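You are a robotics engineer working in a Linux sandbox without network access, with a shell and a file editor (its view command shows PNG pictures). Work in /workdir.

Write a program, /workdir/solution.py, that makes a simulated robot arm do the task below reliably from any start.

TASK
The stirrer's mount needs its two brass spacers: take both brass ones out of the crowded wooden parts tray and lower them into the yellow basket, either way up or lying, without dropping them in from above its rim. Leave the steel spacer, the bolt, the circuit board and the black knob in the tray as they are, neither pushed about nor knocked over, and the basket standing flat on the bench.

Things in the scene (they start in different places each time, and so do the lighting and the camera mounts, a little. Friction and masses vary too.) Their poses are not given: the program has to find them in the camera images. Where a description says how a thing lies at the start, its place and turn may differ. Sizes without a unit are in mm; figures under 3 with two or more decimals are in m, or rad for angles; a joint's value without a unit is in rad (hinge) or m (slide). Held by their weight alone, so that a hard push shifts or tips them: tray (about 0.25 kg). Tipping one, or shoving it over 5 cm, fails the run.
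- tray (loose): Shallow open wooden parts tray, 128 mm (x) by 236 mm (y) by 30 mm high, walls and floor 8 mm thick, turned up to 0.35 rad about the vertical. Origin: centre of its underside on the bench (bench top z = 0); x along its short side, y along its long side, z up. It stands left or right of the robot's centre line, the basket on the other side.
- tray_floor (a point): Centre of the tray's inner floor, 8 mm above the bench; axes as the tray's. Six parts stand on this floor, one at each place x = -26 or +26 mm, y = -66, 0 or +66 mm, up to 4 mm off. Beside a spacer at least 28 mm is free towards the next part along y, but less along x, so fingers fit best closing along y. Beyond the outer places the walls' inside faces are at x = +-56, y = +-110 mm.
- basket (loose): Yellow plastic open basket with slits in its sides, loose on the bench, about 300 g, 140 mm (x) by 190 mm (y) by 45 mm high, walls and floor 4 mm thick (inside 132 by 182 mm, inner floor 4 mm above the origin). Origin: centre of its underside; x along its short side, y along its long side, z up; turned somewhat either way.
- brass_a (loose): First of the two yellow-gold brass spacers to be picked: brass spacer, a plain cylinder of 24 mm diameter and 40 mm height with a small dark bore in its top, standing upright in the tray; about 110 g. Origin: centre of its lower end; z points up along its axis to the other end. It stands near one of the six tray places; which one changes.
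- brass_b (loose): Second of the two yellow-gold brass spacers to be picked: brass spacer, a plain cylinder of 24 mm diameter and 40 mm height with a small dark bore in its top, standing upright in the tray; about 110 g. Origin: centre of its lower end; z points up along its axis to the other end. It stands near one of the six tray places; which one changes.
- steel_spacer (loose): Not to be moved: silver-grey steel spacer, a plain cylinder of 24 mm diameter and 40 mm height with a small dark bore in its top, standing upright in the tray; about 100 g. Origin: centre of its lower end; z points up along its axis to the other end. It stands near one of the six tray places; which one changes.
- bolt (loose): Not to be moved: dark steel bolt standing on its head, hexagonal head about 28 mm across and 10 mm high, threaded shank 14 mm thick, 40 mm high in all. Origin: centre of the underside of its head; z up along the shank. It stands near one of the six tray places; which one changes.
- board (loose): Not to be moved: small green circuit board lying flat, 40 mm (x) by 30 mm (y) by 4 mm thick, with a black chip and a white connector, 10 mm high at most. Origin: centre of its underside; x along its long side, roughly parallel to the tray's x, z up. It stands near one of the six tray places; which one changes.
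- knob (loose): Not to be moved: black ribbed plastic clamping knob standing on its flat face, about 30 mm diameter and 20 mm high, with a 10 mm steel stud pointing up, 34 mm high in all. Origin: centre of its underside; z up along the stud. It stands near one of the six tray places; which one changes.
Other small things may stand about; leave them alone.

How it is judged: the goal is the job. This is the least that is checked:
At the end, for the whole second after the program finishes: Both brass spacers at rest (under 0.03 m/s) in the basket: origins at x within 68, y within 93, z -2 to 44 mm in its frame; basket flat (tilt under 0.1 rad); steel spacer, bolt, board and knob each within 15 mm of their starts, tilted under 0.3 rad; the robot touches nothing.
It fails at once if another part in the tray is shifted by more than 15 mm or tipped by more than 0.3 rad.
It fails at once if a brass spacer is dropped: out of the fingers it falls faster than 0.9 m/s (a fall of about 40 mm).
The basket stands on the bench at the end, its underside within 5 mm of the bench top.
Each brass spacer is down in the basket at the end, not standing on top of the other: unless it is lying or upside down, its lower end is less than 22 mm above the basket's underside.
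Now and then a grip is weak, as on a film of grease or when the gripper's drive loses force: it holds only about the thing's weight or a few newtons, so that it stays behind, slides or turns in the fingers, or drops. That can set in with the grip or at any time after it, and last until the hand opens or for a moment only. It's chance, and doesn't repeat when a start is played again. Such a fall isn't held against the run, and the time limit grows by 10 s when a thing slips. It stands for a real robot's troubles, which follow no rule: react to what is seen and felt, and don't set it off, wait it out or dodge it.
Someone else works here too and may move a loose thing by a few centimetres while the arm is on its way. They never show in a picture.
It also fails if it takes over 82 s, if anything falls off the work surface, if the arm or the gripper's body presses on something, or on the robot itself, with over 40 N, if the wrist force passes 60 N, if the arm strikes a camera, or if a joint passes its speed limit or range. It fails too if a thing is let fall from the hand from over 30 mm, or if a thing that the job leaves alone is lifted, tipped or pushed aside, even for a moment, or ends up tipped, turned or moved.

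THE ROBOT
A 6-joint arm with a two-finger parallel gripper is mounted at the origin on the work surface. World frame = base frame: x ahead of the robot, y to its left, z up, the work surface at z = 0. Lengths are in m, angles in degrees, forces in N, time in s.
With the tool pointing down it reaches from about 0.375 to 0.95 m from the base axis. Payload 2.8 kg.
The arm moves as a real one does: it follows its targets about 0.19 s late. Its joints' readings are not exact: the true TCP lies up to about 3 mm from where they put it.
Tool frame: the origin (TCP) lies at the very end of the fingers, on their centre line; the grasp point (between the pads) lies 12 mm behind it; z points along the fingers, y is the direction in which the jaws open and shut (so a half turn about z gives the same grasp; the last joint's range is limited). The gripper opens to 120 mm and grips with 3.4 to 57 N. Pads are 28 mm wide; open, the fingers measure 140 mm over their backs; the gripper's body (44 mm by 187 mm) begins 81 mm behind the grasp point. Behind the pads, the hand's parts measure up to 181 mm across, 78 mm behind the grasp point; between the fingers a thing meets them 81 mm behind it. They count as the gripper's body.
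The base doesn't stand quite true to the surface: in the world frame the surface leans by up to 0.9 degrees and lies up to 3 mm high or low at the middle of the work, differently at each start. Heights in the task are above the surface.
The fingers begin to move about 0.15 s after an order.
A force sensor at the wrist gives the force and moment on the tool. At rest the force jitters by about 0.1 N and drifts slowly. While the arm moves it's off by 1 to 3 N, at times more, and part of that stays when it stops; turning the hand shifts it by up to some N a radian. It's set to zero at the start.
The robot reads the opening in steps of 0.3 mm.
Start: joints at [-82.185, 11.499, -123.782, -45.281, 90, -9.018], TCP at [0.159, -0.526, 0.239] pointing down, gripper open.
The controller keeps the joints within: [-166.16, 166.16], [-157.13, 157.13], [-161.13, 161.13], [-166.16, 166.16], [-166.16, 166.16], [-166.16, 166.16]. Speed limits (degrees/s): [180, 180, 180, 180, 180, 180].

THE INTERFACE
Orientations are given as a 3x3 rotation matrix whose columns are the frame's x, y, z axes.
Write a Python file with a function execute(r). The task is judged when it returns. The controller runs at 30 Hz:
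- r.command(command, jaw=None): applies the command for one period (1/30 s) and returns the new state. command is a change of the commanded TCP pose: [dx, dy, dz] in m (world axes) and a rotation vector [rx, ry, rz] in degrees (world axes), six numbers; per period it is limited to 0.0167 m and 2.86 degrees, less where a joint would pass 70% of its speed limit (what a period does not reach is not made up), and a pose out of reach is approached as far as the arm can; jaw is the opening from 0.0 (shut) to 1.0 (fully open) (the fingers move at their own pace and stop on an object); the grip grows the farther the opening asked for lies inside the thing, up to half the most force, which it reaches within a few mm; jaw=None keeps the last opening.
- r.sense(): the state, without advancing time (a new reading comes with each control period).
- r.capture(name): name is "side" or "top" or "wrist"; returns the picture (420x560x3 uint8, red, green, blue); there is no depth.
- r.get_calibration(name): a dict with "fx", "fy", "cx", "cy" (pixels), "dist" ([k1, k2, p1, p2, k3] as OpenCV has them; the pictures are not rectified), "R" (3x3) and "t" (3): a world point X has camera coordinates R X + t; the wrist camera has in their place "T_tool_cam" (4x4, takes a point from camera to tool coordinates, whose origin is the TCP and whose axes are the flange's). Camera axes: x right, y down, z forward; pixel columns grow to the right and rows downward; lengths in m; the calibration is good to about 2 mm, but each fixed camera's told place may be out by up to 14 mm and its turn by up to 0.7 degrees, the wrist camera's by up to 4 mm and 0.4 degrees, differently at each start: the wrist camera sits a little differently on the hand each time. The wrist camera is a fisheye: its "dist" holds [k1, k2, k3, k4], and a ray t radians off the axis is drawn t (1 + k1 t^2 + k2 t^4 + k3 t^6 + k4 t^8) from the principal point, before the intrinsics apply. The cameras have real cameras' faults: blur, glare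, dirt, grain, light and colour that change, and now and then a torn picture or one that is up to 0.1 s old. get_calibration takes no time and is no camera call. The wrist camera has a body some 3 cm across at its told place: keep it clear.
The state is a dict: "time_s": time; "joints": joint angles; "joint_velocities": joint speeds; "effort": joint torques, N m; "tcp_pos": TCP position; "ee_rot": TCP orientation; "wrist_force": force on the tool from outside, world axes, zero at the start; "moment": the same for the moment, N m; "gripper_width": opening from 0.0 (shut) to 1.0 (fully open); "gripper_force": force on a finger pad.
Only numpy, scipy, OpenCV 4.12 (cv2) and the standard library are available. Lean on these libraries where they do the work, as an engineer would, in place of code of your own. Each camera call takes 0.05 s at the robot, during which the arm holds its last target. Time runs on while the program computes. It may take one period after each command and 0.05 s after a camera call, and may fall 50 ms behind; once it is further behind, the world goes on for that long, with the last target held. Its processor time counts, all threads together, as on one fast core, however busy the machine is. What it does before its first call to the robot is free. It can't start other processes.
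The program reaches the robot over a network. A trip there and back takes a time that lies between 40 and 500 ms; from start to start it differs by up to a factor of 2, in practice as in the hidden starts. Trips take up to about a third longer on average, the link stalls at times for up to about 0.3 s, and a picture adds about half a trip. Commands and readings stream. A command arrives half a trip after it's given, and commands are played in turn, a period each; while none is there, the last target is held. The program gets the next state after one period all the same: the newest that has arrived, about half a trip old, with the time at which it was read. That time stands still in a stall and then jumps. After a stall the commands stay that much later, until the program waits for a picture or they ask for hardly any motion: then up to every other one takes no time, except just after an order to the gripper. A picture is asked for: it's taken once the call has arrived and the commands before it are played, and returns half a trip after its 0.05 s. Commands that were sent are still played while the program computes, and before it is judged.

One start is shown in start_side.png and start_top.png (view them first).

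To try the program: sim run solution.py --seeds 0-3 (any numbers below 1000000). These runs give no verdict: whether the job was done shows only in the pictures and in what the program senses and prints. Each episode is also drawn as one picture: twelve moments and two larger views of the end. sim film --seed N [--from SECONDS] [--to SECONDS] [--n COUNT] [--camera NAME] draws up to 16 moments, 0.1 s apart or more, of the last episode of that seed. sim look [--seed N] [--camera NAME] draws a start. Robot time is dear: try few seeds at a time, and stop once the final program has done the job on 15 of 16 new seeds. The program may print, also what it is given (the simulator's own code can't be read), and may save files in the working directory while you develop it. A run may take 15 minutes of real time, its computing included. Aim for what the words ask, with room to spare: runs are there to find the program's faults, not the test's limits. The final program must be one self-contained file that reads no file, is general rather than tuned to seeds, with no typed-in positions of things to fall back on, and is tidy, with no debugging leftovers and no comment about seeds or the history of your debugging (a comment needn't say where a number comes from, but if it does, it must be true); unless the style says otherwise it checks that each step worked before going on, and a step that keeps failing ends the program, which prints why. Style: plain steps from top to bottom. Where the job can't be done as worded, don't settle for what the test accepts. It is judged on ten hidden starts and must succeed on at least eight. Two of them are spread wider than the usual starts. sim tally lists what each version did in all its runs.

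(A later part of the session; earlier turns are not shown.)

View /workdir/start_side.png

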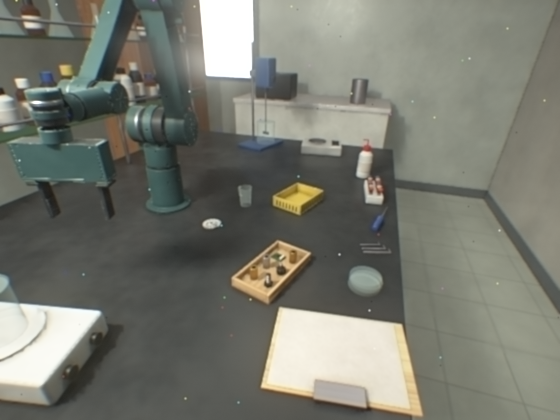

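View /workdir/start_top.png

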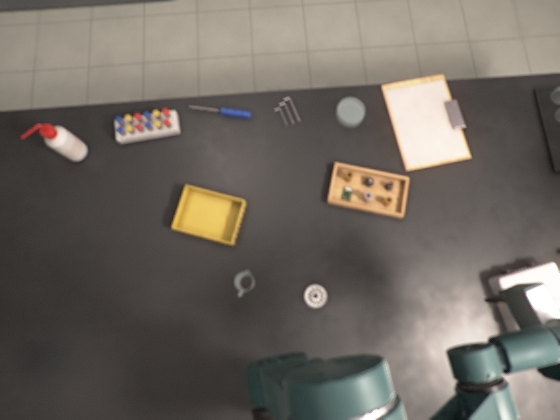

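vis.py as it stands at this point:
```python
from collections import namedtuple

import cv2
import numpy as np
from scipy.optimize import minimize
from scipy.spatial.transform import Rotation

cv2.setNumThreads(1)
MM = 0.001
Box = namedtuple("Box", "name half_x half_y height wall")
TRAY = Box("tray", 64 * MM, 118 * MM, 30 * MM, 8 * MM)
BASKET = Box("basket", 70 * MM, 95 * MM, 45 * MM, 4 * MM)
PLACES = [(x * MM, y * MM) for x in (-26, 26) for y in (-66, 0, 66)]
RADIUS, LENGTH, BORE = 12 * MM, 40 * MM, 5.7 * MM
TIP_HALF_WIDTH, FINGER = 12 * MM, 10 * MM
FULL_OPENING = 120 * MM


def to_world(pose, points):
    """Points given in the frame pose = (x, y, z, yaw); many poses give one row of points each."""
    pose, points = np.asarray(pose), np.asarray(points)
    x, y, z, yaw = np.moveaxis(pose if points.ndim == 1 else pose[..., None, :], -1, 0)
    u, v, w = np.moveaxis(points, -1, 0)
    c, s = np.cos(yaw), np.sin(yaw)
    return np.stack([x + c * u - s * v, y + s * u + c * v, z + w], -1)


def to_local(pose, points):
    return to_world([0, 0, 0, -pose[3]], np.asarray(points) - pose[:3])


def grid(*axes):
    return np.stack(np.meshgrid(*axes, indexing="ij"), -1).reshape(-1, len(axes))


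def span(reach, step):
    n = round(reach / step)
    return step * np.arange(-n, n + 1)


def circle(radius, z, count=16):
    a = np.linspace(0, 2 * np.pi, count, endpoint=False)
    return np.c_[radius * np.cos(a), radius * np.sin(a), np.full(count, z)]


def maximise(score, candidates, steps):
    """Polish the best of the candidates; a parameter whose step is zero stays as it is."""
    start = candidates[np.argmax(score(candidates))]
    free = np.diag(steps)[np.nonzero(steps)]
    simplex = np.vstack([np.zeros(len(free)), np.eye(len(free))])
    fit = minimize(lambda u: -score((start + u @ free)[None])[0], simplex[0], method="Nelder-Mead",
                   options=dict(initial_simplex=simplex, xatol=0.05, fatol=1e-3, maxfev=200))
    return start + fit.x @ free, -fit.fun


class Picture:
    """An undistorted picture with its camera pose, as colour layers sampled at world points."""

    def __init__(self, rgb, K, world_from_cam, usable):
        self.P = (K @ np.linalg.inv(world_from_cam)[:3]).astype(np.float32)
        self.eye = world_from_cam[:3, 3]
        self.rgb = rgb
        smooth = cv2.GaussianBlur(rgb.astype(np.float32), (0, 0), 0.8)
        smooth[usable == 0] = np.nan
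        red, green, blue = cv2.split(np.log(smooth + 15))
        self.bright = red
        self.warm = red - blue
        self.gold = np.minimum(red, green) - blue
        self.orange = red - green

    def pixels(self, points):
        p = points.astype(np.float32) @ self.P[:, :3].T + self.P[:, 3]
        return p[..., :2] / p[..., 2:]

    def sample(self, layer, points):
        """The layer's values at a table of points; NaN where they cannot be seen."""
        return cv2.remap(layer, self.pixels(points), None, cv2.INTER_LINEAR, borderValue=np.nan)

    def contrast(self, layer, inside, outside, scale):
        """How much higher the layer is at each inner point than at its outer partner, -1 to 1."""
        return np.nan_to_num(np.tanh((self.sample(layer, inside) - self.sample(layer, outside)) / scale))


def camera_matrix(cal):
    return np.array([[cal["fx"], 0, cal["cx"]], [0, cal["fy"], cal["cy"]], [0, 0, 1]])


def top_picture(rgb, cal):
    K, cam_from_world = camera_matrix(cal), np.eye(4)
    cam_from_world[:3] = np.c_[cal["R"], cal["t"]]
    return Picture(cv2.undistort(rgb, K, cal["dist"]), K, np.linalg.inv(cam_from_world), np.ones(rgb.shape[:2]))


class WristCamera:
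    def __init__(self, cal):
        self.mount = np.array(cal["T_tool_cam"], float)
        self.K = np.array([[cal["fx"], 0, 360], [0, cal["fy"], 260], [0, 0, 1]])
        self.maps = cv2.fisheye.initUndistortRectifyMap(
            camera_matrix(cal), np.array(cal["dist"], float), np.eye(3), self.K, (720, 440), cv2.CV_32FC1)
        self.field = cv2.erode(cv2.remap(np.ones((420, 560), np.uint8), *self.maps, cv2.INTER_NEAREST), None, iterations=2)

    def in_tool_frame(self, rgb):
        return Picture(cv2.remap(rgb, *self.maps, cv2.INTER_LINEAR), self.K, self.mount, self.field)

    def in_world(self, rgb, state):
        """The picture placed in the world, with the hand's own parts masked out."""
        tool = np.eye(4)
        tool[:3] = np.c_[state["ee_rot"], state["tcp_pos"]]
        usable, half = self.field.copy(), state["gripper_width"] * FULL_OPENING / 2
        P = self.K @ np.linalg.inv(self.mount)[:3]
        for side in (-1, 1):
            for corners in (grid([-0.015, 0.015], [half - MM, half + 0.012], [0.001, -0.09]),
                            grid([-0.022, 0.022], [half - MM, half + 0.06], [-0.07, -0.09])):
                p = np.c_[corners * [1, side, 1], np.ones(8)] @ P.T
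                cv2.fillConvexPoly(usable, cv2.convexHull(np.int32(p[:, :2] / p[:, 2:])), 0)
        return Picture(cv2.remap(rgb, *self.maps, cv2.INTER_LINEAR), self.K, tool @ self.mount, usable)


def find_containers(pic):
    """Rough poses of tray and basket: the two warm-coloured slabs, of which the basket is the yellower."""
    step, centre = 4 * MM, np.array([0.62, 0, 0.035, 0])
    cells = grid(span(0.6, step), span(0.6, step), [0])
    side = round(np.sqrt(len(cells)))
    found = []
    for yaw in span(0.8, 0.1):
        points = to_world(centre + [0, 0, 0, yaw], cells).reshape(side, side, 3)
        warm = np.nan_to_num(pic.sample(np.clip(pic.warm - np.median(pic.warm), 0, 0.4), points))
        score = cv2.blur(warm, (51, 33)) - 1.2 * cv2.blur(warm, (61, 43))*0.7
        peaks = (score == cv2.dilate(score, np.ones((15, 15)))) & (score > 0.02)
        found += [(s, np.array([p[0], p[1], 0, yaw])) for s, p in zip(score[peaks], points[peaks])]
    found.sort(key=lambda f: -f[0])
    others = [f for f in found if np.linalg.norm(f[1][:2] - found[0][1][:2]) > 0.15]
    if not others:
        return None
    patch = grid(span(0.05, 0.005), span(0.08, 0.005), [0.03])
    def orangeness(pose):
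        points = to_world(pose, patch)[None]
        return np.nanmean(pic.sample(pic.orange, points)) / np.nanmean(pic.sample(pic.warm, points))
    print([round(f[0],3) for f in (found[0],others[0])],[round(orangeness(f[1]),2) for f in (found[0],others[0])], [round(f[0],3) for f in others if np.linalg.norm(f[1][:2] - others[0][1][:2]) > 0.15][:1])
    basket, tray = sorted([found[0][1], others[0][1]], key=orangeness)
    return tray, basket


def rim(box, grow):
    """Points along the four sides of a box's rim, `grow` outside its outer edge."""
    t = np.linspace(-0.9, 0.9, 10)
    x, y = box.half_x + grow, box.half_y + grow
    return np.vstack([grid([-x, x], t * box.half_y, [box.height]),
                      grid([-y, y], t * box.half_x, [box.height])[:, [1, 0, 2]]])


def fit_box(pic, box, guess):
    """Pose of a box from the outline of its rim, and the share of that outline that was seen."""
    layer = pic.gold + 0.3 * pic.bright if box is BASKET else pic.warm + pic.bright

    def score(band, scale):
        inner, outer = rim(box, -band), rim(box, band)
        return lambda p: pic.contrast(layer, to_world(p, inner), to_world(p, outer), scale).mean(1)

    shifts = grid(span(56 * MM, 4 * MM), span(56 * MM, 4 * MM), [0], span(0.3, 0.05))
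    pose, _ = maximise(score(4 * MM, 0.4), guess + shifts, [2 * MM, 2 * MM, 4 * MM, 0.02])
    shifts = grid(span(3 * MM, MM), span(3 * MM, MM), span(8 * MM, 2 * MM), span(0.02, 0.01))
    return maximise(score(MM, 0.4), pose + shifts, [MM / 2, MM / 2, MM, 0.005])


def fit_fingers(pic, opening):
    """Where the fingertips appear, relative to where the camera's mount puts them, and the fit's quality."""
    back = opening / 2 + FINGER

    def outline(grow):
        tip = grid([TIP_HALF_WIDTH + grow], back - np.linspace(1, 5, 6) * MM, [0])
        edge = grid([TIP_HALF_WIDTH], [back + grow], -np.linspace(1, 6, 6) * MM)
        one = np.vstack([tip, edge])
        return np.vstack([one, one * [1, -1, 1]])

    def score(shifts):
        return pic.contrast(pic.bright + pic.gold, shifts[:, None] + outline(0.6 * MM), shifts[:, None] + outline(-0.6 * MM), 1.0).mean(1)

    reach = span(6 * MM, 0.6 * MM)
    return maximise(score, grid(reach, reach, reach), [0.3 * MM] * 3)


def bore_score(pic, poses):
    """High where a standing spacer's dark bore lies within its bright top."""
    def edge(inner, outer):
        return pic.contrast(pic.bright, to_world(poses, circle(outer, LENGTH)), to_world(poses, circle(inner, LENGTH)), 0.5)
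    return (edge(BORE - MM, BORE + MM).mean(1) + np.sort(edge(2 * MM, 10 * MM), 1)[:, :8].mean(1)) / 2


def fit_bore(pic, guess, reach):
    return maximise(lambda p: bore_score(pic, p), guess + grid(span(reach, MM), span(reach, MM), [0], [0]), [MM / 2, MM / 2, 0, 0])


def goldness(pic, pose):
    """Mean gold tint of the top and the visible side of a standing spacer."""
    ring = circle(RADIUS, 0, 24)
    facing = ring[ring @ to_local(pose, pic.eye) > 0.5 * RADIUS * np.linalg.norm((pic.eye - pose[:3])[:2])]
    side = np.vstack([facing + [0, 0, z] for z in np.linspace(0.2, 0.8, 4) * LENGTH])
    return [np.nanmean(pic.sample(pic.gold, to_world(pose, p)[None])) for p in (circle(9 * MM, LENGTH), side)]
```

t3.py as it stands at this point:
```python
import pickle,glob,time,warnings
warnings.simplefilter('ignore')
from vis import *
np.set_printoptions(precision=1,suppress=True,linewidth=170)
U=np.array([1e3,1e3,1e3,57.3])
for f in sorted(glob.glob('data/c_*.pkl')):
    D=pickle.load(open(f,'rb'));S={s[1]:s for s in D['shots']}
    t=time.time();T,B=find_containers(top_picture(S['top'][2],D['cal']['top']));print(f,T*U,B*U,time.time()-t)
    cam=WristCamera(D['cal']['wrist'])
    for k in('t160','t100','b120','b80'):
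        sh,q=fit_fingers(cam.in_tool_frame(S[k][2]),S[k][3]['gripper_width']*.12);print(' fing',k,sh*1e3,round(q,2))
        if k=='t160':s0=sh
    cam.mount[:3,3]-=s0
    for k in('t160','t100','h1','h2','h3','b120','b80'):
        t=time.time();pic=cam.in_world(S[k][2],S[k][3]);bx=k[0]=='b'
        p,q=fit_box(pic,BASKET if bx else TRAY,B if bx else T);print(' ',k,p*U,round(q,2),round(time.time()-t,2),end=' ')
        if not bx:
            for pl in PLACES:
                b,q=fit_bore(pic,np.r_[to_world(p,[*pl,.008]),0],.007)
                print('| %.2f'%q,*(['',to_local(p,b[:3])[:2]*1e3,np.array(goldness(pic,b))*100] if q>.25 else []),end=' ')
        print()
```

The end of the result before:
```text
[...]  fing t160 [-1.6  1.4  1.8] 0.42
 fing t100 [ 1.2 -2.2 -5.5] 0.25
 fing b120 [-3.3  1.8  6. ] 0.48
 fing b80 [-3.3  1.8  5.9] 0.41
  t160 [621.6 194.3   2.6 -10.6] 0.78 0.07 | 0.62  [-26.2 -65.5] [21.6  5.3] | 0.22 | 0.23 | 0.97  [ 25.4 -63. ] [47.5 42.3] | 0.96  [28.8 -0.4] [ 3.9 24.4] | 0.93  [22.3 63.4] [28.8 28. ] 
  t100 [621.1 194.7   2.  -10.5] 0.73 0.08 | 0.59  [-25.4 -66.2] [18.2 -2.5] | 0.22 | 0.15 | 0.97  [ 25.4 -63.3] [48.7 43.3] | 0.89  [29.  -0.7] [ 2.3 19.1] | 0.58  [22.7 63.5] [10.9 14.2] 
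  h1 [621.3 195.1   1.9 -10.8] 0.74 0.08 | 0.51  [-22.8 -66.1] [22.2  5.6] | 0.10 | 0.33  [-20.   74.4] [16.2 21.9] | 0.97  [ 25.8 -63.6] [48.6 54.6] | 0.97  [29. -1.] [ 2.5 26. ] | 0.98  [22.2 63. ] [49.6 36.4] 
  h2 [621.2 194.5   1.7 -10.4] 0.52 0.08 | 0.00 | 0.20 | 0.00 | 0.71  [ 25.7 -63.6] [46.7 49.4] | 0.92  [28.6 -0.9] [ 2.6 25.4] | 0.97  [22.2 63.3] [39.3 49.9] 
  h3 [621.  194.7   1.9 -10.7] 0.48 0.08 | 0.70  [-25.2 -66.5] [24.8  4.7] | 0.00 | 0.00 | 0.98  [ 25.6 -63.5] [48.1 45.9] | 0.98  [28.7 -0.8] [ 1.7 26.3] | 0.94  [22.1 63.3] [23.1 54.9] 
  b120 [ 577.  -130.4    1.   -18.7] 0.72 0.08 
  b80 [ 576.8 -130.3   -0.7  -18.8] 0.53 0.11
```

```bash
cd /workdir; python3 - <<'E'
s=open('vis.py').read()
a=s.index('def find_containers'); b=s.index('def fit_fingers')
s=s[:a]+'''def rim(box, grow):
    """Points along the four sides of a box's rim, `grow` outside its outer edge."""
    t = np.linspace(-0.9, 0.9, 10)
    x, y = box.half_x + grow, box.half_y + grow
    return np.vstack([grid([-x, x], t * box.half_y, [box.height]),
                      grid([-y, y], t * box.half_x, [box.height])[:, [1, 0, 2]]])


def find_containers(pic):
    """Rough poses of tray and basket: the two warm-coloured slabs, of which the basket is the yellower."""
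    warm = np.clip(pic.warm - np.median(pic.warm), 0, 0.4)
    axis = span(0.6, 4 * MM)
    cells = grid(axis, axis, [TRAY.height])
    peaks = []
    for yaw in span(0.8, 0.1):
        points = to_world([0.62, 0, 0, yaw], cells).reshape(len(axis), len(axis), 3)
        plan = np.nan_to_num(pic.sample(warm, points))
        score = cv2.blur(plan, (49, 31)) - 0.7 * cv2.blur(plan, (75, 51))
        best = (score == cv2.dilate(score, np.ones((15, 15)))) & (score > 0.05)
        peaks += [(s, np.array([p[0], p[1], 0, yaw])) for s, p in zip(score[best], points[best])]
    poses = [pose for _, pose in sorted(peaks, key=lambda peak: -peak[0])]
    apart = [pose for pose in poses if np.linalg.norm(pose[:2] - poses[0][:2]) > 0.15]
    if not apart:
        return None

    def orangeness(pose):
        points = to_world(pose, grid(span(0.05, 0.005), span(0.08, 0.005), [TRAY.height]))[None]
        return np.nanmean(pic.sample(pic.orange, points)) / np.nanmean(pic.sample(pic.warm, points))

    def centred(box, pose):
        def score(p):
            return pic.contrast(pic.warm, to_world(p, rim(box, -6 * MM)), to_world(p, rim(box, 6 * MM)), 0.4).mean(1)
        shifts = grid(span(0.036, 0.004), span(0.036, 0.004), [0], span(0.2, 0.05))
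        return maximise(score, pose + shifts, [2 * MM, 2 * MM, 0, 0.02])[0]

    basket, tray = sorted([poses[0], apart[0]], key=orangeness)
    return centred(TRAY, tray), centred(BASKET, basket)


def fit_box(pic, box, guess):
    """Pose of a box from the edges of its rim, and the fit's quality."""
    def edge(layer, poses, high, low, scale):
        return pic.contrast(layer, to_world(poses, rim(box, high)), to_world(poses, rim(box, low)), scale).mean(1)

    colour = pic.gold if box is BASKET else pic.warm + pic.bright

    def rough(poses):
        return edge(colour, poses, -4 * MM, 4 * MM, 0.3)

    def fine(poses):
        if box is BASKET:
            return edge(colour, poses, -MM, MM, 0.2)
        return (edge(pic.bright, poses, -MM, MM, 0.2) + 0.5 * edge(pic.bright - pic.warm, poses, MM - box.wall, -MM - box.wall, 0.2)) / 1.5

    shifts = grid(span(64 * MM, 4 * MM), span(64 * MM, 4 * MM), [0], span(0.3, 0.05))
    pose, _ = maximise(rough, guess + shifts, [2 * MM, 2 * MM, 0, 0.02])
    shifts = grid(span(6 * MM, MM), span(6 * MM, MM), span(10 * MM, 2.5 * MM), span(0.03, 0.015))
    return maximise(fine, pose + shifts, [MM / 2, MM / 2, MM, 0.005])


'''+s[b:]
a=s.index('def bore_score')
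s=s[:a]+'''def bore_score(pic, poses):
    """Near 1 where a standing spacer's dark bore lies within its bright top."""
    def edge(inner, outer):
        c = pic.contrast(pic.bright, to_world(poses, circle(outer, LENGTH)), to_world(poses, circle(inner, LENGTH)), 0.3)
        return np.sort(c, 1)[:, :10].mean(1)
    return (edge(BORE - MM, BORE + MM) + edge(2 * MM, 10 * MM)) / 2


def fit_bore(pics, guess, reach):
    """Pose of a standing spacer near the guess; with several pictures its height is fitted too."""
    rise = 2 * MM if len(pics) > 1 else 0
    shifts = grid(span(reach, MM), span(reach, MM), [-rise, 0, rise], [0])
    return maximise(lambda p: np.mean([bore_score(pic, p) for pic in pics], 0), guess + shifts, [MM / 2, MM / 2, rise / 2, 0])


def goldness(pic, pose):
    """Mean gold tint of the top and the visible side of a standing spacer."""
    ring, eye = circle(RADIUS, 0, 24), to_local(pose, pic.eye)[:2]
    facing = ring[ring[:, :2] @ eye > 0.5 * RADIUS * np.linalg.norm(eye)]
    points = np.vstack([circle(9 * MM, LENGTH, 32)] + [facing + [0, 0, z] for z in np.linspace(0.4, 0.9, 4) * LENGTH])
    return np.nanmean(pic.sample(pic.gold, to_world(pose, points)[None]))
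'''
open('vis.py','w').write(s)
t=open('t3.py').read().replace('fit_bore(pic,','fit_bore([pic],').replace('np.array(goldness(pic,b))*100','int(goldness(pic,b)*100)')
open('t3.py','w').write(t)
E
python3 t3.py | grep -v fing
cat > mot.py <<'E'


class Failure(Exception):
    """A step that cannot be made to work."""


RATE = 30
CARRY = 95 * MM
APPROACH = 42 * MM


def pointing_down(yaw):
    c, s = np.cos(yaw), np.sin(yaw)
    return np.array([[c, s, 0], [s, -c, 0], [0, 0, -1]])


class Arm:
    def __init__(self, r):
        self.r = r
        self.camera = WristCamera(r.get_calibration("wrist"))
        self.state = r.sense()
        self.sync()

    def sync(self):
        """Take the measured pose as the commanded one; for use at rest."""
        self.pos, self.rot = np.array(self.state["tcp_pos"]), np.array(self.state["ee_rot"])

    @property
    def opening(self):
        return self.state["gripper_width"] * FULL_OPENING

    def step(self, shift=(0, 0, 0), turn=(0, 0, 0), opening=None):
        self.state = self.r.command(np.r_[shift, turn], None if opening is None else float(opening / FULL_OPENING))
        self.pos = self.pos + shift
        self.rot = Rotation.from_rotvec(turn, degrees=True).as_matrix() @ self.rot

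    def hold(self, seconds, opening=None):
        for _ in range(round(seconds * RATE)):
            self.step(opening=opening)

    def move(self, pos, yaw=None, opening=None, speed=0.35):
        """Straight move with a smooth start and stop; `speed` is the peak."""
        shift = np.asarray(pos) - self.pos
        turn = np.zeros(3) if yaw is None else Rotation.from_matrix(pointing_down(yaw) @ self.rot.T).as_rotvec(degrees=True)
        length = np.linalg.norm(shift)
        seconds = max(1.5 * length / speed, 1.5 * np.linalg.norm(turn) / 75, np.sqrt(6 * length / 1.2), 0.1)
        u = np.linspace(0, 1, int(seconds * RATE) + 2)
        for share in np.diff(3 * u ** 2 - 2 * u ** 3):
            self.step(share * shift, share * turn, opening)

    def photo(self, wait=0.5):
        """A wrist picture taken once the arm has come to rest."""
        self.hold(wait)
        for _ in range(4):
            rgb = self.r.capture("wrist")
            self.state = self.r.sense()
            if np.abs(self.state["joint_velocities"]).max() < 2.5:
                break
            self.hold(0.15)
        return rgb

    def look(self, wait=0.5):
        rgb = self.photo(wait)
        return self.camera.in_world(rgb, self.state)
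E
cat > exp1.py <<'E'
exec(open('/workdir/vis.py').read()+open('/workdir/mot.py').read())
import pickle,warnings
warnings.simplefilter('ignore')
np.set_printoptions(precision=1,suppress=True,linewidth=170)
U=np.array([1e3,1e3,1e3,57.3])
class Rec:
    def __init__(s,r): s.r=r; s.tag=''; s.D=dict(cal={n:r.get_calibration(n) for n in("top","wrist")},shots=[],log=[])
    def command(s,c,j=None):
        st=s.r.command(c,j); s.D['log'].append((s.tag,c,j,st)); return st
    def sense(s): return s.r.sense()
    def get_calibration(s,n): return s.r.get_calibration(n)
    def capture(s,n):
        im=s.r.capture(n); s.D['shots'].append((n,s.tag,im,s.r.sense())); return im
def execute(r):
    r=Rec(r); key=[0]
    try: run(r,key)
    finally: pickle.dump(r.D,open(f'/workdir/data/e_{key[0]}.pkl','wb'))
def run(r,key):
    arm=Arm(r); r.tag='top'
    T,B=find_containers(top_picture(r.capture('top'),r.get_calibration('top'))); key[0]=int(T[0]*1e4)
    r.tag='b1'; arm.move(to_world(B,[-.05,0,.17]),B[3],.09); pic=arm.look(1.2); arm.sync()
    B,q=fit_box(pic,BASKET,B); print('B',B*U,q)
    r.tag='fing'; arm.move(to_world(B,[.0,0,.085]),B[3]); rgb=arm.photo()
    sh,q=fit_fingers(arm.camera.in_tool_frame(rgb),arm.opening); print('fing',sh*1e3,q); arm.camera.mount[:3,3]-=sh
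    B,q=fit_box(arm.camera.in_world(rgb,arm.state),BASKET,B); print('B',B*U,q)
    r.tag='t0'; arm.move(to_world(T,[-.055,0,.14]),T[3],.12); pic=arm.look(); T,q=fit_box(pic,TRAY,T); print('T',T*U,q)
    pics=[pic]
    for y in(-.045,.045):
        r.tag='t%+d'%np.sign(y); arm.move(to_world(T,[-.045,y,.12]),T[3]); pics.append(arm.look())
    c=[]
    for pl in PLACES:
        b,q=fit_bore(pics,np.r_[to_world(T,[*pl,.008]),T[3]],.007); g=np.nanmean([goldness(p,b) for p in pics])
        print(to_local(T,b[:3])*1e3,round(q,2),round(g,2)); c.append((q*g,b))
    c.sort(key=lambda x:-x[0])
    if key[0]%2==0:
      r.tag='rot'; arm.move(to_world(T,[0,-.055*np.sign(T[1]),.14]),T[3]+1.57*np.sign(T[1])); pic=arm.look()
      for _,b in c[:2]: print('rot',to_local(b,fit_bore([pic],b,.008)[0][:3])*1e3)
    for i,(_,b) in enumerate(c[:2]):
        r.tag='hover'; arm.move(b[:3]+[0,0,.075],T[3],APPROACH); b2,q=fit_bore([arm.look()],b,.008); print('hover',(b2-b)*U,q,(arm.state['tcp_pos']-arm.pos)*1e3)
        r.tag='down'; arm.move(b2[:3]+[0,0,.010],speed=.1); arm.hold(.4)
        r.tag='close'
        if i==0:
            for w in(.023,.022,.021,.020): arm.hold(.7,w); print(w,round(arm.opening*1e3,1),round(arm.state['gripper_force'],1))
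        arm.hold(.6,.018); arm.photo(.1); print(round(arm.opening*1e3,1),round(arm.state['gripper_force'],1),arm.state['wrist_force'])
        r.tag='test'; arm.move(arm.pos+[0,0,.012],speed=.05); arm.photo(); print(round(arm.opening*1e3,1),arm.state['wrist_force'])
        r.tag='lift'; arm.move(np.r_[arm.pos[:2],T[2]+CARRY],speed=.15)
        spot=to_world(B,[0,.032*(1-2*i),0])
        r.tag='carry'; arm.move(spot+[0,0,CARRY],B[3],speed=.25); B,q=fit_box(arm.look(),BASKET,B); print('B',B*U,q,round(arm.opening*1e3,1))
        spot=to_world(B,[0,.032*(1-2*i),.014])
        r.tag='lower'; arm.move(spot+[0,0,.006],speed=.12); arm.hold(.6)
        r.tag='touch'
        for k in range(8):
            arm.move(arm.pos-[0,0,.001]); arm.hold(.4); print('  ',round((arm.pos[2]-spot[2])*1e3,1),round((arm.state['tcp_pos'][2]-spot[2])*1e3,1),arm.state['wrist_force'],end='')
        print()
        r.tag='open'; arm.hold(.7,.038); arm.move(spot+[0,0,.085],speed=.2)
    r.tag='end'; arm.move(to_world(B,[-.05,0,.14]),B[3],.12); arm.look()
E
sim run exp1.py --seeds 4-7
```

```text
data/c_555_-76.pkl [551.9 -90.    0.   28.8] [491.  298.2   0.    6.3] 0.15213990211486816
  t160 [ 565.8 -101.2    0.4   29.3] 0.91 0.19 | 1.00  [-29.9 -64.6] 45 | 0.18 | 0.39  [-19.6  69.8] 11 | 0.42  [ 22.8 -67.2] 1 | 1.00  [27.8 -0.1] 36 | 1.00  [29.9 65.5] 5 
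  t100 [ 565.7 -101.2   -0.    29.4] 0.87 0.18 | 0.55  [-29.5 -64.9] 49 | 0.21 | 0.31  [-20.4  70.2] 7 | 0.61  [ 22.9 -67.4] 4 | 1.00  [28.  -0.2] 37 | 1.00  [30.2 65.8] 4 
  h1 [ 566.3 -100.4    0.7   29. ] 0.67 0.18 | 1.00  [-29.8 -65.1] 53 | 0.19 | 0.28  [-16.8  68.7] 12 | 0.69  [ 24.9 -66.4] 10 | 1.00  [27.8 -0.4] 50 | 1.00  [29.5 65.4] 1 
  h2 [ 566.1 -101.5   -0.    29.2] 0.61 0.17 | 0.00 | 0.29  [-31.7   9.5] 16 | 0.00 | 0.71  [ 23.  -66.8] 5 | 0.35  [28.5  0.1] 45 | 0.35  [29.7 66.4] 8 
  h3 [ 565.5 -101.8   -0.3   29.2] 0.56 0.19 | 0.95  [-30.7 -63.9] 50 | 0.00 | 0.00 | 0.11 | 0.35  [27.7  0.4] 41 | 0.94  [29.5 66.2] 7 
  b120 [496.9 286.5  -2.5   6.9] 0.89 0.13 
  b80 [496.4 286.1  -2.4   6.9] 0.63 0.12 
data/c_592_-151.pkl [ 583.5 -164.     0.    12.3] [575.9 132.6   0.   -8.8] 0.1648240089416504
  t160 [ 591.5 -141.5   -2.1   12.9] 0.88 0.21 | 0.37  [-36.9 -68.6] 6 | 0.74  [-28.   -5.4] 7 | 1.00  [-25.7  67.8] 5 | 1.00  [ 28.8 -68.5] 39 | 1.00  [25.9 -0.6] 35 | 0.30  [25.9 66.9] 0 
  t100 [ 592.2 -141.3   -1.8   12.9] 0.84 0.19 | 0.31  [-36.6 -66.3] 6 | 0.63  [-27.6  -5.4] 7 | 1.00  [-26.4  67.8] 5 | 1.00  [ 28.2 -68.6] 42 | 1.00  [25.1 -0.7] 35 | 0.36  [26.3 67.3] 0 
  h1 [ 592.6 -141.6   -1.6   12.9] 0.82 0.18 | 0.12 | 0.40  [-19.3  -2.3] 9 | 0.95  [-25.1  67.5] 4 | 1.00  [ 28.3 -68.7] 51 | 1.00  [25.5 -0.8] 44 | 0.59  [29.4 55.8] 7 
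  h2 [ 595.9 -140.5   -0.    13. ] 0.51 0.18 | 0.00 | 0.59  [-22.2  -6.3] 10 | 0.00 | 1.00  [ 24.4 -68.3] 48 | 1.00  [21.6 -0.9] 44 | 0.60  [22.1 65.7] 3 
  h3 [ 595.5 -140.6   -1.9   13.4] 0.53 0.19 | 0.19 | 0.00 | 0.00 | 1.00  [ 23.1 -68.6] 44 | 1.00  [20.7 -0.5] 49 | 0.74  [23.  63.6] 4 
  b120 [576.7 138.2   4.6  -7.3] 0.25 0.12 
  b80 [579.3 145.  -10.7  -7.8] 0.25 0.13 
data/c_595_126.pkl [595.5 115.8   0.  -23.9] [ 548.4 -187.     0.    18.9] 0.11023235321044922
  t160 [582.2 124.7   3.5 -21.6] 0.64 0.17 | 0.99  [-22.5 -64.2] 27 | 0.34  [-34.7   3.8] 6 | 0.85  [-25.9  63.9] 21 | 0.56  [ 35.6 -59.2] 9 | 0.99  [25.1  3. ] 8 | 0.75  [36.1 58.9] 17 
  t100 [581.9 124.6   3.3 -21.6] 0.6 0.17 | 0.96  [-22.7 -64.4] 18 | 0.21 | 0.71  [-25.8  63.8] 16 | 0.17 | 0.87  [25.1  2.9] 4 | 0.69  [36. 58.] 14 
  h1 [582.  124.2   2.2 -21.5] 0.57 0.16 | 0.99  [-22.8 -64.4] 36 | 0.20 | 0.98  [-26.   63.6] 25 | 0.51  [ 22.4 -66.4] 3 | 1.00  [25.2  2.6] 8 | 0.61  [30.8 76.1] 7 
  h2 [581.5 124.    3.1 -21.5] 0.35 0.17 | 0.00 | 0.31  [-24.1   5.5] 5 | 0.00 | 0.55  [ 22.9 -66.6] 4 | 0.95  [25.   2.7] 6 | 0.32  [34.4 62.8] 4 
  h3 [581.3 124.3   3.8 -21.5] 0.39 0.2 | 0.97  [-22.7 -64.8] 26 | 0.00 | 0.00 | 0.15 | 0.14 | -0.00 
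  b120 [ 544.6 -184.9   -2.1   19.7] 0.7 0.11 
  b80 [ 545.3 -184.5   -1.8   19.9] 0.44 0.11 
data/c_638_198.pkl [627.8 190.9   0.  -10.8] [ 564.8 -122.4    0.   -18.6] 0.1495060920715332
  t160 [621.6 194.6   1.5 -10.5] 0.8 0.17 | 0.75  [-25.  -65.3] 12 | 0.28  [-29.  -9.] 14 | 0.27  [-21.4  71.9] 11 | 1.00  [ 25.2 -63.7] 45 | 1.00  [28.7 -0.9] 13 | 0.99  [22.3 63.1] 28 
  t100 [621.2 194.9   1.4 -10.4] 0.73 0.18 | 0.74  [-24.9 -65.2] 7 | 0.25  [-26.8  -7.5] 12 | 0.12 | 1.00  [ 25.1 -63.8] 46 | 0.98  [28.7 -1. ] 9 | 0.79  [22.6 63.4] 13 
  h1 [621.6 195.4   1.7 -10.6] 0.71 0.19 | 0.56  [-26.7 -66.6] 16 | 0.08 | 0.34  [-19.7  74.1] 18 | 1.00  [ 25.4 -64.2] 52 | 1.00  [28.7 -1.5] 14 | 1.00  [22.  62.6] 43 
  h2 [620.9 194.7   0.7 -10.5] 0.53 0.21 | 0.00 | 0.22 | 0.00 | 0.79  [ 25.  -64.7] 48 | 0.99  [28.5 -1.1] 13 | 1.00  [21.8 63.5] 45 
  h3 [621.1 194.5   1.8 -10.6] 0.49 0.29 | 0.78  [-24.4 -65.7] 14 | 0.00 | 0.00 | 1.00  [ 25.2 -63.3] 47 | 1.00  [28.4 -0.7] 13 | 0.99  [22.  63.5] 39 
  b120 [ 577.3 -130.4    2.7  -18.7] 0.81 0.15 
  b80 [ 577.3 -130.3    0.8  -18.7] 0.58 0.17 
seed 4: ran (45.94 s, 1.14 s of it while the program computed)
  peaks (forces smoothed over 0.04 s; joint_speed as a share of its limit): {'wrist_N': 25.83, 'joint_speed': 0.24}
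  printed:
    B [ 538.3 -130.1   -4.5  -23.6] 0.9655649065971375
    fing [-4.2 -4.4 -5.4] 0.2616775929927826
    B [ 539.  -136.6   -9.6  -23.3] 0.7609115839004517
    T [589.3 141.2  -7.5 -24.7] 0.9387562870979309
    [-25.7 -63.6   6.5] 1.0 0.45
    [-28.5   5.8  -3.3] 0.2 0.04
    [-22.7  63.8   7.3] 1.0 0.07
    [ 31.9 -60.3   5.6] 0.08 -0.01
    [ 33.8   4.9 -14. ] 0.62 0.1
    [23.9 66.7  6.7] 1.0 0.51
    hover [-0.2 -1.4  0.   0. ] 0.9998906254768372 [-0.1  0.3  0.2]
    0.023 23.6 21.4
    0.022 23.3 28.5
    0.021 23.3 28.5
    0.02 23.3 28.5
    23.3 28.5 [-0.3  0.   2.1]
    23.3 [ 0.6 -0.  -1.3]
    B [ 539.1 -136.8   -9.6  -23.5] 0.7115045785903931 23.3
       5.0 5.1 [ 0.4 -0.1 -1.4]   4.0 4.0 [ 0.4 -0.2 -1.2]   3.0 3.0 [ 0.3 -0.1 -1.1]   2.0 2.6 [-0.7  0.2  3.2]   1.0 2.6 [-2.2  0.7 10.7]   -0.0 2.6 [-2.7  0.9 13.9]   -1.0 2.6 [-3.7  1.3 18.3]   -2.0 2.5 [-4.7  1.7 22.7]
    hover [-0.9  0.9  0.   0. ] 0.9999082088470459 [-0.3 -0.3 -0.1]
    23.3 31.5 [-1.  -0.9  6.3]
    23.3 [ 0.3 -0.4 -0.9]
    B [ 534.9 -142.3   -9.6  -23.5] 0.700299859046936 23.3
       5.0 4.9 [ 0.1 -0.4 -1. ]   4.0 4.1 [ 0.5 -0.2 -0.9]   3.0 2.9 [ 0.5 -0.1 -0.8]   2.0 2.7 [-2.   1.7  6.2]   1.0 2.7 [-2.6  1.6 10.4]   -0.0 2.7 [-4.2  2.8 16.3]   -1.0 2.6 [-4.9  3.2 20.1]   -2.0 2.6 [-5.8  3.4 24.5]
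seed 5: ran (51.63 s, 1.14 s of it while the program computed)
  peaks (forces smoothed over 0.04 s; joint_speed as a share of its limit): {'wrist_N': 20.95, 'joint_speed': 0.27}
  printed:
    B [658.1 193.6  -4.9 -19.6] 0.9675273895263672
    fing [4.3 1.9 3.7] 0.3065873682498932
    B [653.4 197.3  -1.  -19.5] 0.7292454838752747
    T [ 577.  -251.5   -2.7  -14.5] 0.9297972321510315
    [-24.1 -66.4   6.4] 0.38 0.04
    [-22.    2.4   7.5] 1.0 0.45
    [-25.8  66.9   8.2] 1.0 0.07
    [ 24.4 -64.1   6.7] 1.0 0.48
    [32.   0.5  9.2] 0.13 0.01
    [26.6 58.4  3.4] 0.67 0.14
    hover [-0.7  0.2  0.   0. ] 0.9998735189437866 [0.1 0.3 0.3]
    0.023 23.6 21.5
    0.022 23.3 28.5
    0.021 23.3 28.5
    0.02 23.3 28.5
    23.3 28.5 [-0.2 -0.2  0.7]
    23.3 [ 0.1 -0.7 -0.8]
    B [653.3 196.9  -0.9 -19.6] 0.6741694211959839 23.3
       5.0 4.9 [ 0.  -0.5 -0.6]   4.0 4.2 [-0.  -0.7 -0.9]   3.0 4.0 [-1.3 -0.9  4.3]   2.0 4.0 [-2.3 -1.2  8.5]   1.0 4.0 [-3.6 -1.4 12.5]   0.0 4.0 [-3.9 -1.5 14.1]   -1.0 3.9 [-4.8 -1.7 17.6]   -2.0 3.9 [-5.1 -1.9 20. ]
    hover [-0.3  0.1  0.   0. ] 0.9998895525932312 [0.1 0.3 0.1]
    23.3 28.5 [-0.4 -0.1  1.8]
    23.3 [ 0.1 -0.4 -0.7]
    B [653.5 197.7  -0.7 -19.6] 0.6882323026657104 23.3
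       5.0 5.0 [-0.4 -0.6 -0.5]   4.0 4.2 [-0.1 -0.6 -0.2]   3.0 3.0 [-0.  -0.6 -0.5]   2.0 2.9 [-1.  -0.5  4. ]   1.0 2.9 [-2.8 -1.1 10. ]   0.0 2.8 [-3.6 -1.2 12.7]   -1.0 2.8 [-4.5 -1.4 16.1]   -2.0 2.8 [-5.3 -1.4 19.2]
seed 6: ran (49.53 s, 1.28 s of it while the program computed)
  peaks (forces smoothed over 0.04 s; joint_speed as a share of its limit): {'wrist_N': 19.77, 'joint_speed': 0.45}
  printed:
    B [ 588.5 -194.4    7.9   -7. ] 0.9082597494125366
    fing [ 1.   2.1 -0.9] 0.42585888504981995
    B [ 589.  -190.7   -1.4   -7. ] 0.6967586278915405
    T [646.   67.1   2.6  -9.6] 0.9471149444580078
    [-18.1 -65.9   2.7] 0.48 0.08
    [-21.8   2.    7.1] 0.92 0.29
    [-20.6  72.7 -11.3] 0.22 0.01
    [ 24.1 -69.3   6.8] 0.99 0.04
    [27.3 -3.7  6.7] 0.99 0.32
    [26.  66.6  5.4] 0.46 -0.0
    rot [ 1.5 -3.9  0. ]
    rot [ 1.5 -3.9  0. ]
    hover [-0.9 -0.4  0.   0. ] 0.9988833665847778 [-0.5 -0.6 -0.1]
    0.023 23.6 21.4
    0.022 23.3 28.5
    0.021 23.3 28.5
    0.02 23.3 28.5
    23.3 28.5 [-0.7 -0.3  1.2]
    23.3 [-0.2 -0.1 -0.8]
    B [ 589.1 -192.5    4.2   -6.9] 0.6134658455848694 23.3
       5.0 4.7 [-0.4  0.1 -0.7]   4.0 3.7 [-0.4 -0.  -0.7]   3.0 2.6 [-0.6 -0.2 -0.6]   2.0 1.8 [-0.6 -0.1 -0.9]   1.0 0.6 [-0.3 -0.1 -0.8]   -0.0 -0.2 [-0.4 -0.1 -0.8]   -1.0 -1.3 [-0.5  0.  -0.9]   -2.0 -2.5 [-0.5 -0.  -0.9]
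    hover [ 0.  -0.1  0.   0. ] 0.9860953688621521 [-0.7 -0.7 -0.1]
    23.3 28.5 [-1.1 -0.2  1.1]
    23.3 [-0.4 -0.1 -1.2]
    B [ 588.1 -195.4   -1.7   -7. ] 0.7088999152183533 23.3
       5.0 4.7 [-0.4 -0.  -1.5]   4.0 3.9 [-0.4  0.  -1.3]   3.0 2.9 [-0.7  0.  -0.5]   2.0 2.8 [-1.8  0.5  6. ]   1.0 2.8 [-2.3  1.2  9.7]   0.0 2.8 [-2.9  1.4 12.2]   -1.0 2.8 [-3.4  1.6 15.6]   -2.0 2.7 [-4.2  2.  19. ]
seed 7: ran (48.82 s, 1.24 s of it while the program computed)
  peaks (forces smoothed over 0.04 s; joint_speed as a share of its limit): {'wrist_N': 17.77, 'joint_speed': 0.28}
  printed:
    B [643.4 238.3   0.7  22.2] 0.8913248181343079
    fing [ 0.7 -0.2  1.5] 0.4511348307132721
    B [647.4 236.9   8.9  22.1] 0.7328444719314575
    T [474.5 -67.    1.9  -1.7] 0.9213793873786926
    [-26.6 -68.2   8.6] 0.62 -0.09
    [-38.4  -3.8 -18. ] 0.62 -0.09
    [-24.1  66.5   8.2] 1.0 -0.0
    [ 23.2 -66.4   6.7] 1.0 0.36
    [32.5  0.1  5.9] 0.17 -0.15
    [25.8 65.7  7.7] 1.0 0.3
    hover [-1.3 -0.3  0.   0. ] 0.9994415044784546 [0.1 0.3 0.2]
    0.023 23.6 21.5
    0.022 23.3 28.5
    0.021 23.3 28.5
    0.02 23.3 28.5
    23.3 28.5 [-0.7 -0.1  2.4]
    23.3 [-0.4 -0.1 -0.4]
    B [647.7 239.    3.1  21.9] 0.6624416708946228 23.3
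       5.0 5.0 [-0.3 -0.3 -0.4]   4.0 4.2 [-0.5 -0.2 -0.4]   3.0 3.4 [-0.6 -0.3  0.9]   2.0 3.3 [-1.8 -0.7  6.7]   1.0 3.3 [-2.1 -0.9  8.7]   0.0 3.3 [-3.1 -0.9 11.9]   -1.0 3.3 [-3.3 -1.1 14.5]   -2.0 3.3 [-4.1 -1.3 17.1]
    hover [ 0.3 -1.   0.   0. ] 0.9997498989105225 [0.2 0.5 0.1]
    23.3 28.5 [-0.6  0.1  2. ]
    23.3 [-0.4 -0.3 -0.2]
    B [648.  236.8   9.2  22.1] 0.6451338529586792 23.3
       5.0 5.0 [-0.2 -0.3 -0.1]   4.0 4.1 [-0.4 -0.  -0. ]   3.0 2.9 [-0.4 -0.3 -0.3]   2.0 1.8 [-0.6 -0.2 -0.1]   1.0 1.1 [-0.4 -0.3 -0.1]   0.0 -0.0 [-0.4  0.2 -0.3]   -1.0 -1.1 [-0.6 -0.1  0. ]   -2.0 -1.8 [-0.3 -0.1 -0.2]
seed 4 drawn, picture: /workdir/pics/film_9_4.png
seed 5 drawn, picture: /workdir/pics/film_9_5.png
seed 6 drawn, picture: /workdir/pics/film_9_6.png
seed 7 drawn, picture: /workdir/pics/film_9_7.png
4 run
```

```bash
cd /workdir; cat > t4.py <<'E'
import pickle,glob,time,warnings
warnings.simplefilter('ignore')
from vis import *
rows=[];z=[]
for f in sorted(glob.glob('data/e_*.pkl')):
    D=pickle.load(open(f,'rb'));S={s[1]:s for s in D['shots']}
    print(f)
    rows.append(np.hstack([S[k][2][...,::-1] for k in('fing','test','carry','end')]))
    cam=WristCamera(D['cal']['wrist']); pic=cam.in_tool_frame(S['fing'][2]); w=S['fing'][3]['gripper_width']*.06
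    r=[]
    for s in(-1,1):
        P=grid(np.arange(.022,-.008,-.0001),s*(w+.005)+np.arange(-.015,.015,.0001),[0])
        n=len(np.arange(.022,-.008,-.0001)); P=P.reshape(n,-1,3)
        m=cv2.remap(pic.rgb[...,::-1].copy(),pic.pixels(P),None,cv2.INTER_CUBIC)
        for zz in np.linspace(0,-.012,13):
            q=np.array([.012,s*(w+.01),zz]); e=pic.eye; q=e+(q-e)*(0-e[2])/(q[2]-e[2])
            cv2.circle(m,(int((q[1]-s*(w+.005)+.015)/.0001),int((.022-q[0])/.0001)),2,(0,0,255),-1)
        r.append(m[:299,:299])
    z.append(np.hstack(r))
cv2.imwrite('m.png',cv2.resize(np.vstack(rows),None,fx=.85,fy=.85));cv2.imwrite('m1.png',np.vstack([np.hstack(z[:2]),np.hstack(z[2:4])]))
E
python3 t4.py
```

View /workdir/m.png

View /workdir/m1.png

```text
data/e_4649.pkl
data/e_5617.pkl
data/e_5797.pkl
data/e_6298.pkl
```

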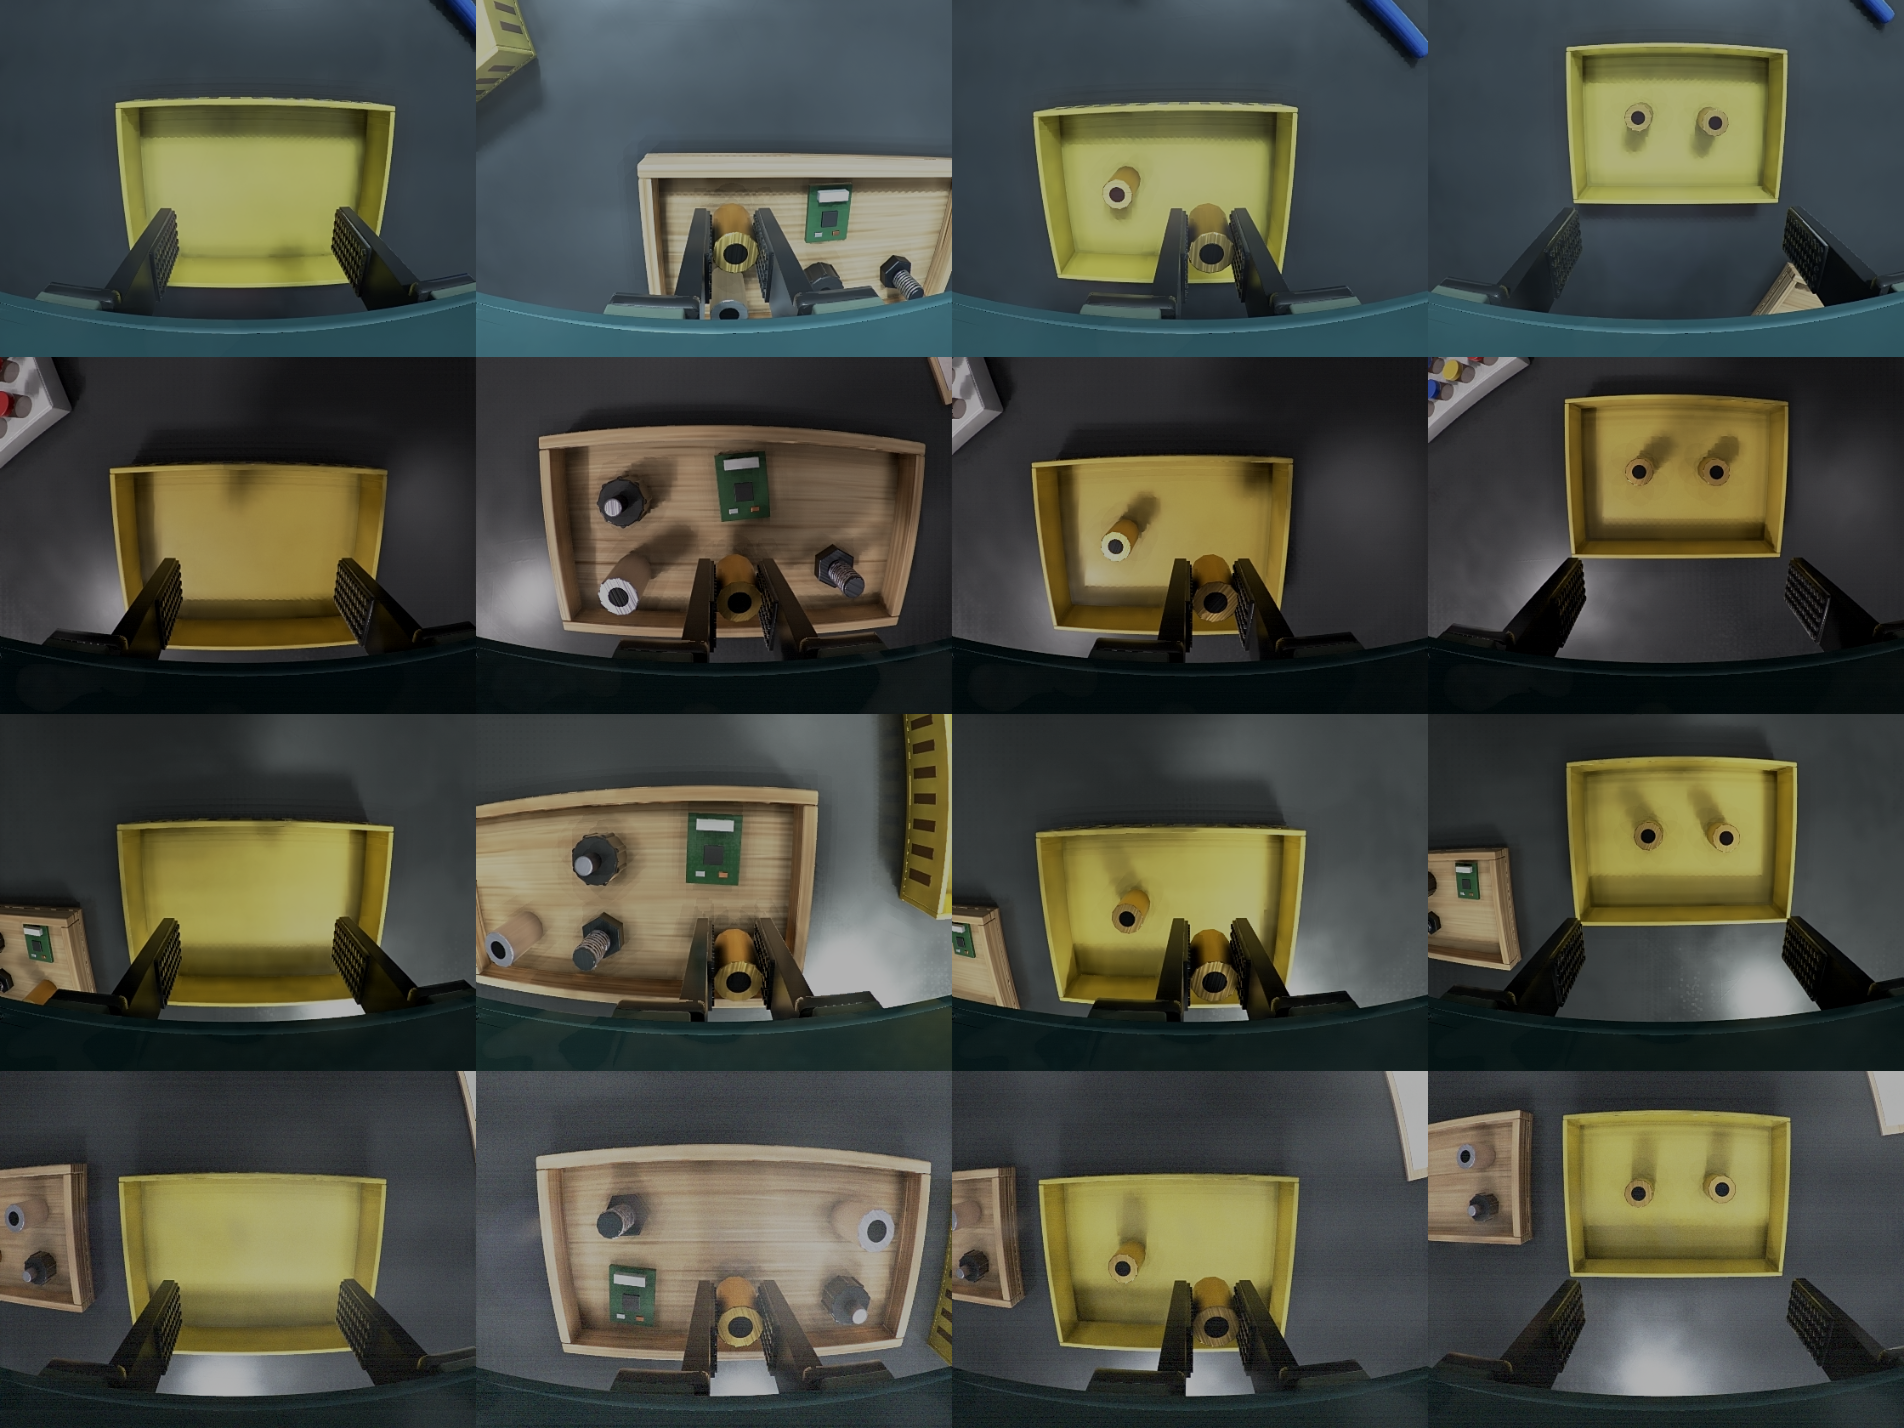

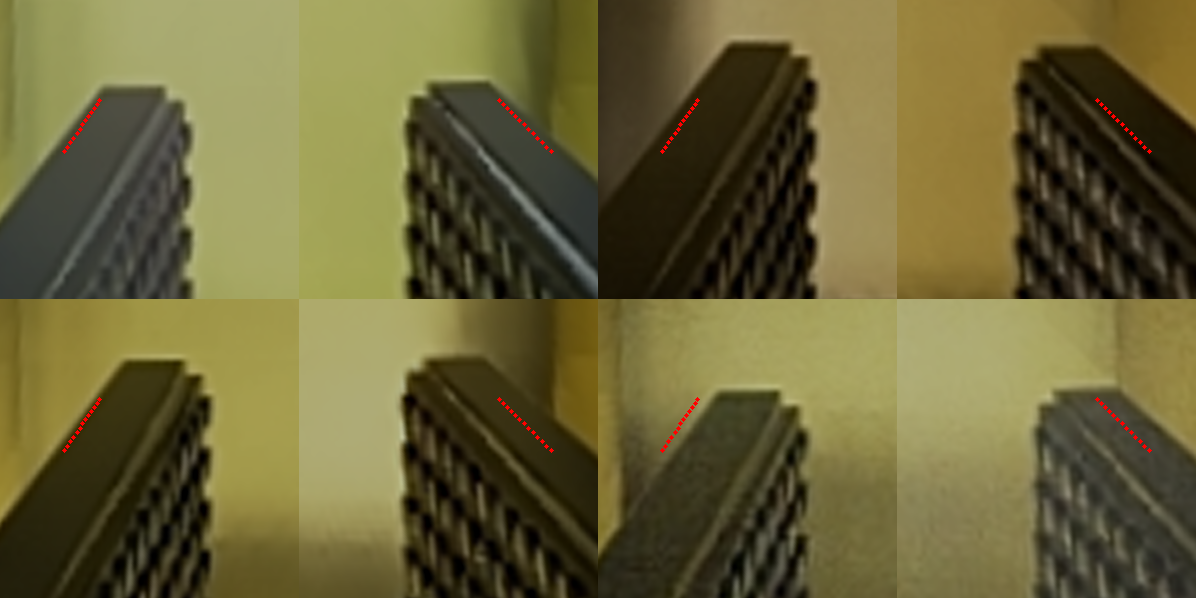

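```bash
cd /workdir; sed -i 's/TIP_HALF_WIDTH, FINGER = 12/TIP_HALF_WIDTH, FINGER = 14/' vis.py; cat > t5.py <<'E'
import pickle,glob,time,warnings
warnings.simplefilter('ignore')
from vis import *
np.set_printoptions(precision=2,suppress=True,linewidth=170)
for f in sorted(glob.glob('data/e_*.pkl')):
    D=pickle.load(open(f,'rb'));S={s[1]:s for s in D['shots']}
    cam=WristCamera(D['cal']['wrist']); pic=cam.in_tool_frame(S['fing'][2]); w=S['fing'][3]['gripper_width']*.06
    print(fit_fingers(pic,2*w),w)
    P=grid(np.arange(.021,.008,-.001),[-w-.005],[0])[None]
    print(pic.sample(pic.bright,P),pic.sample(pic.gold,P),sep='\n')
E
python3 t5.py
```

```text
(array([-0., -0.,  0.]), np.float64(0.4523404538631439)) 0.045041972018654224
[[5.22 5.22 5.21 5.21 5.21 5.21 5.21 5.17 4.74 4.53 4.54 4.61 4.65]]
[[0.36 0.36 0.36 0.36 0.37 0.38 0.37 0.33 0.31 0.19 0.13 0.1  0.09]]
(array([0., 0., 0.]), np.float64(0.30554237961769104)) 0.045041972018654224
[[5.16 5.16 5.16 4.93 4.26 4.16 4.15 4.13 4.1  4.05 4.04 4.14 4.25]]
[[0.37 0.37 0.35 0.39 0.76 0.71 0.67 0.65 0.65 0.7  0.72 0.64 0.52]]
(array([-0.01, -0.  , -0.01]), np.float64(0.2613618075847626)) 0.045041972018654224
[[5.16 5.16 5.16 5.16 5.17 4.88 4.34 4.32 4.31 4.27 4.23 4.31 4.43]]
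[[0.67 0.67 0.67 0.67 0.61 0.67 0.94 0.75 0.72 0.74 0.77 0.71 0.6 ]]
(array([-0.,  0., -0.]), np.float64(0.42221084237098694)) 0.045041972018654224
[[5.18 5.18 5.19 5.19 5.2  5.2  5.19 5.2  4.98 4.46 4.43 4.41 4.38]]
[[0.47 0.47 0.47 0.46 0.46 0.46 0.46 0.44 0.45 0.56 0.45 0.45 0.45]]
```

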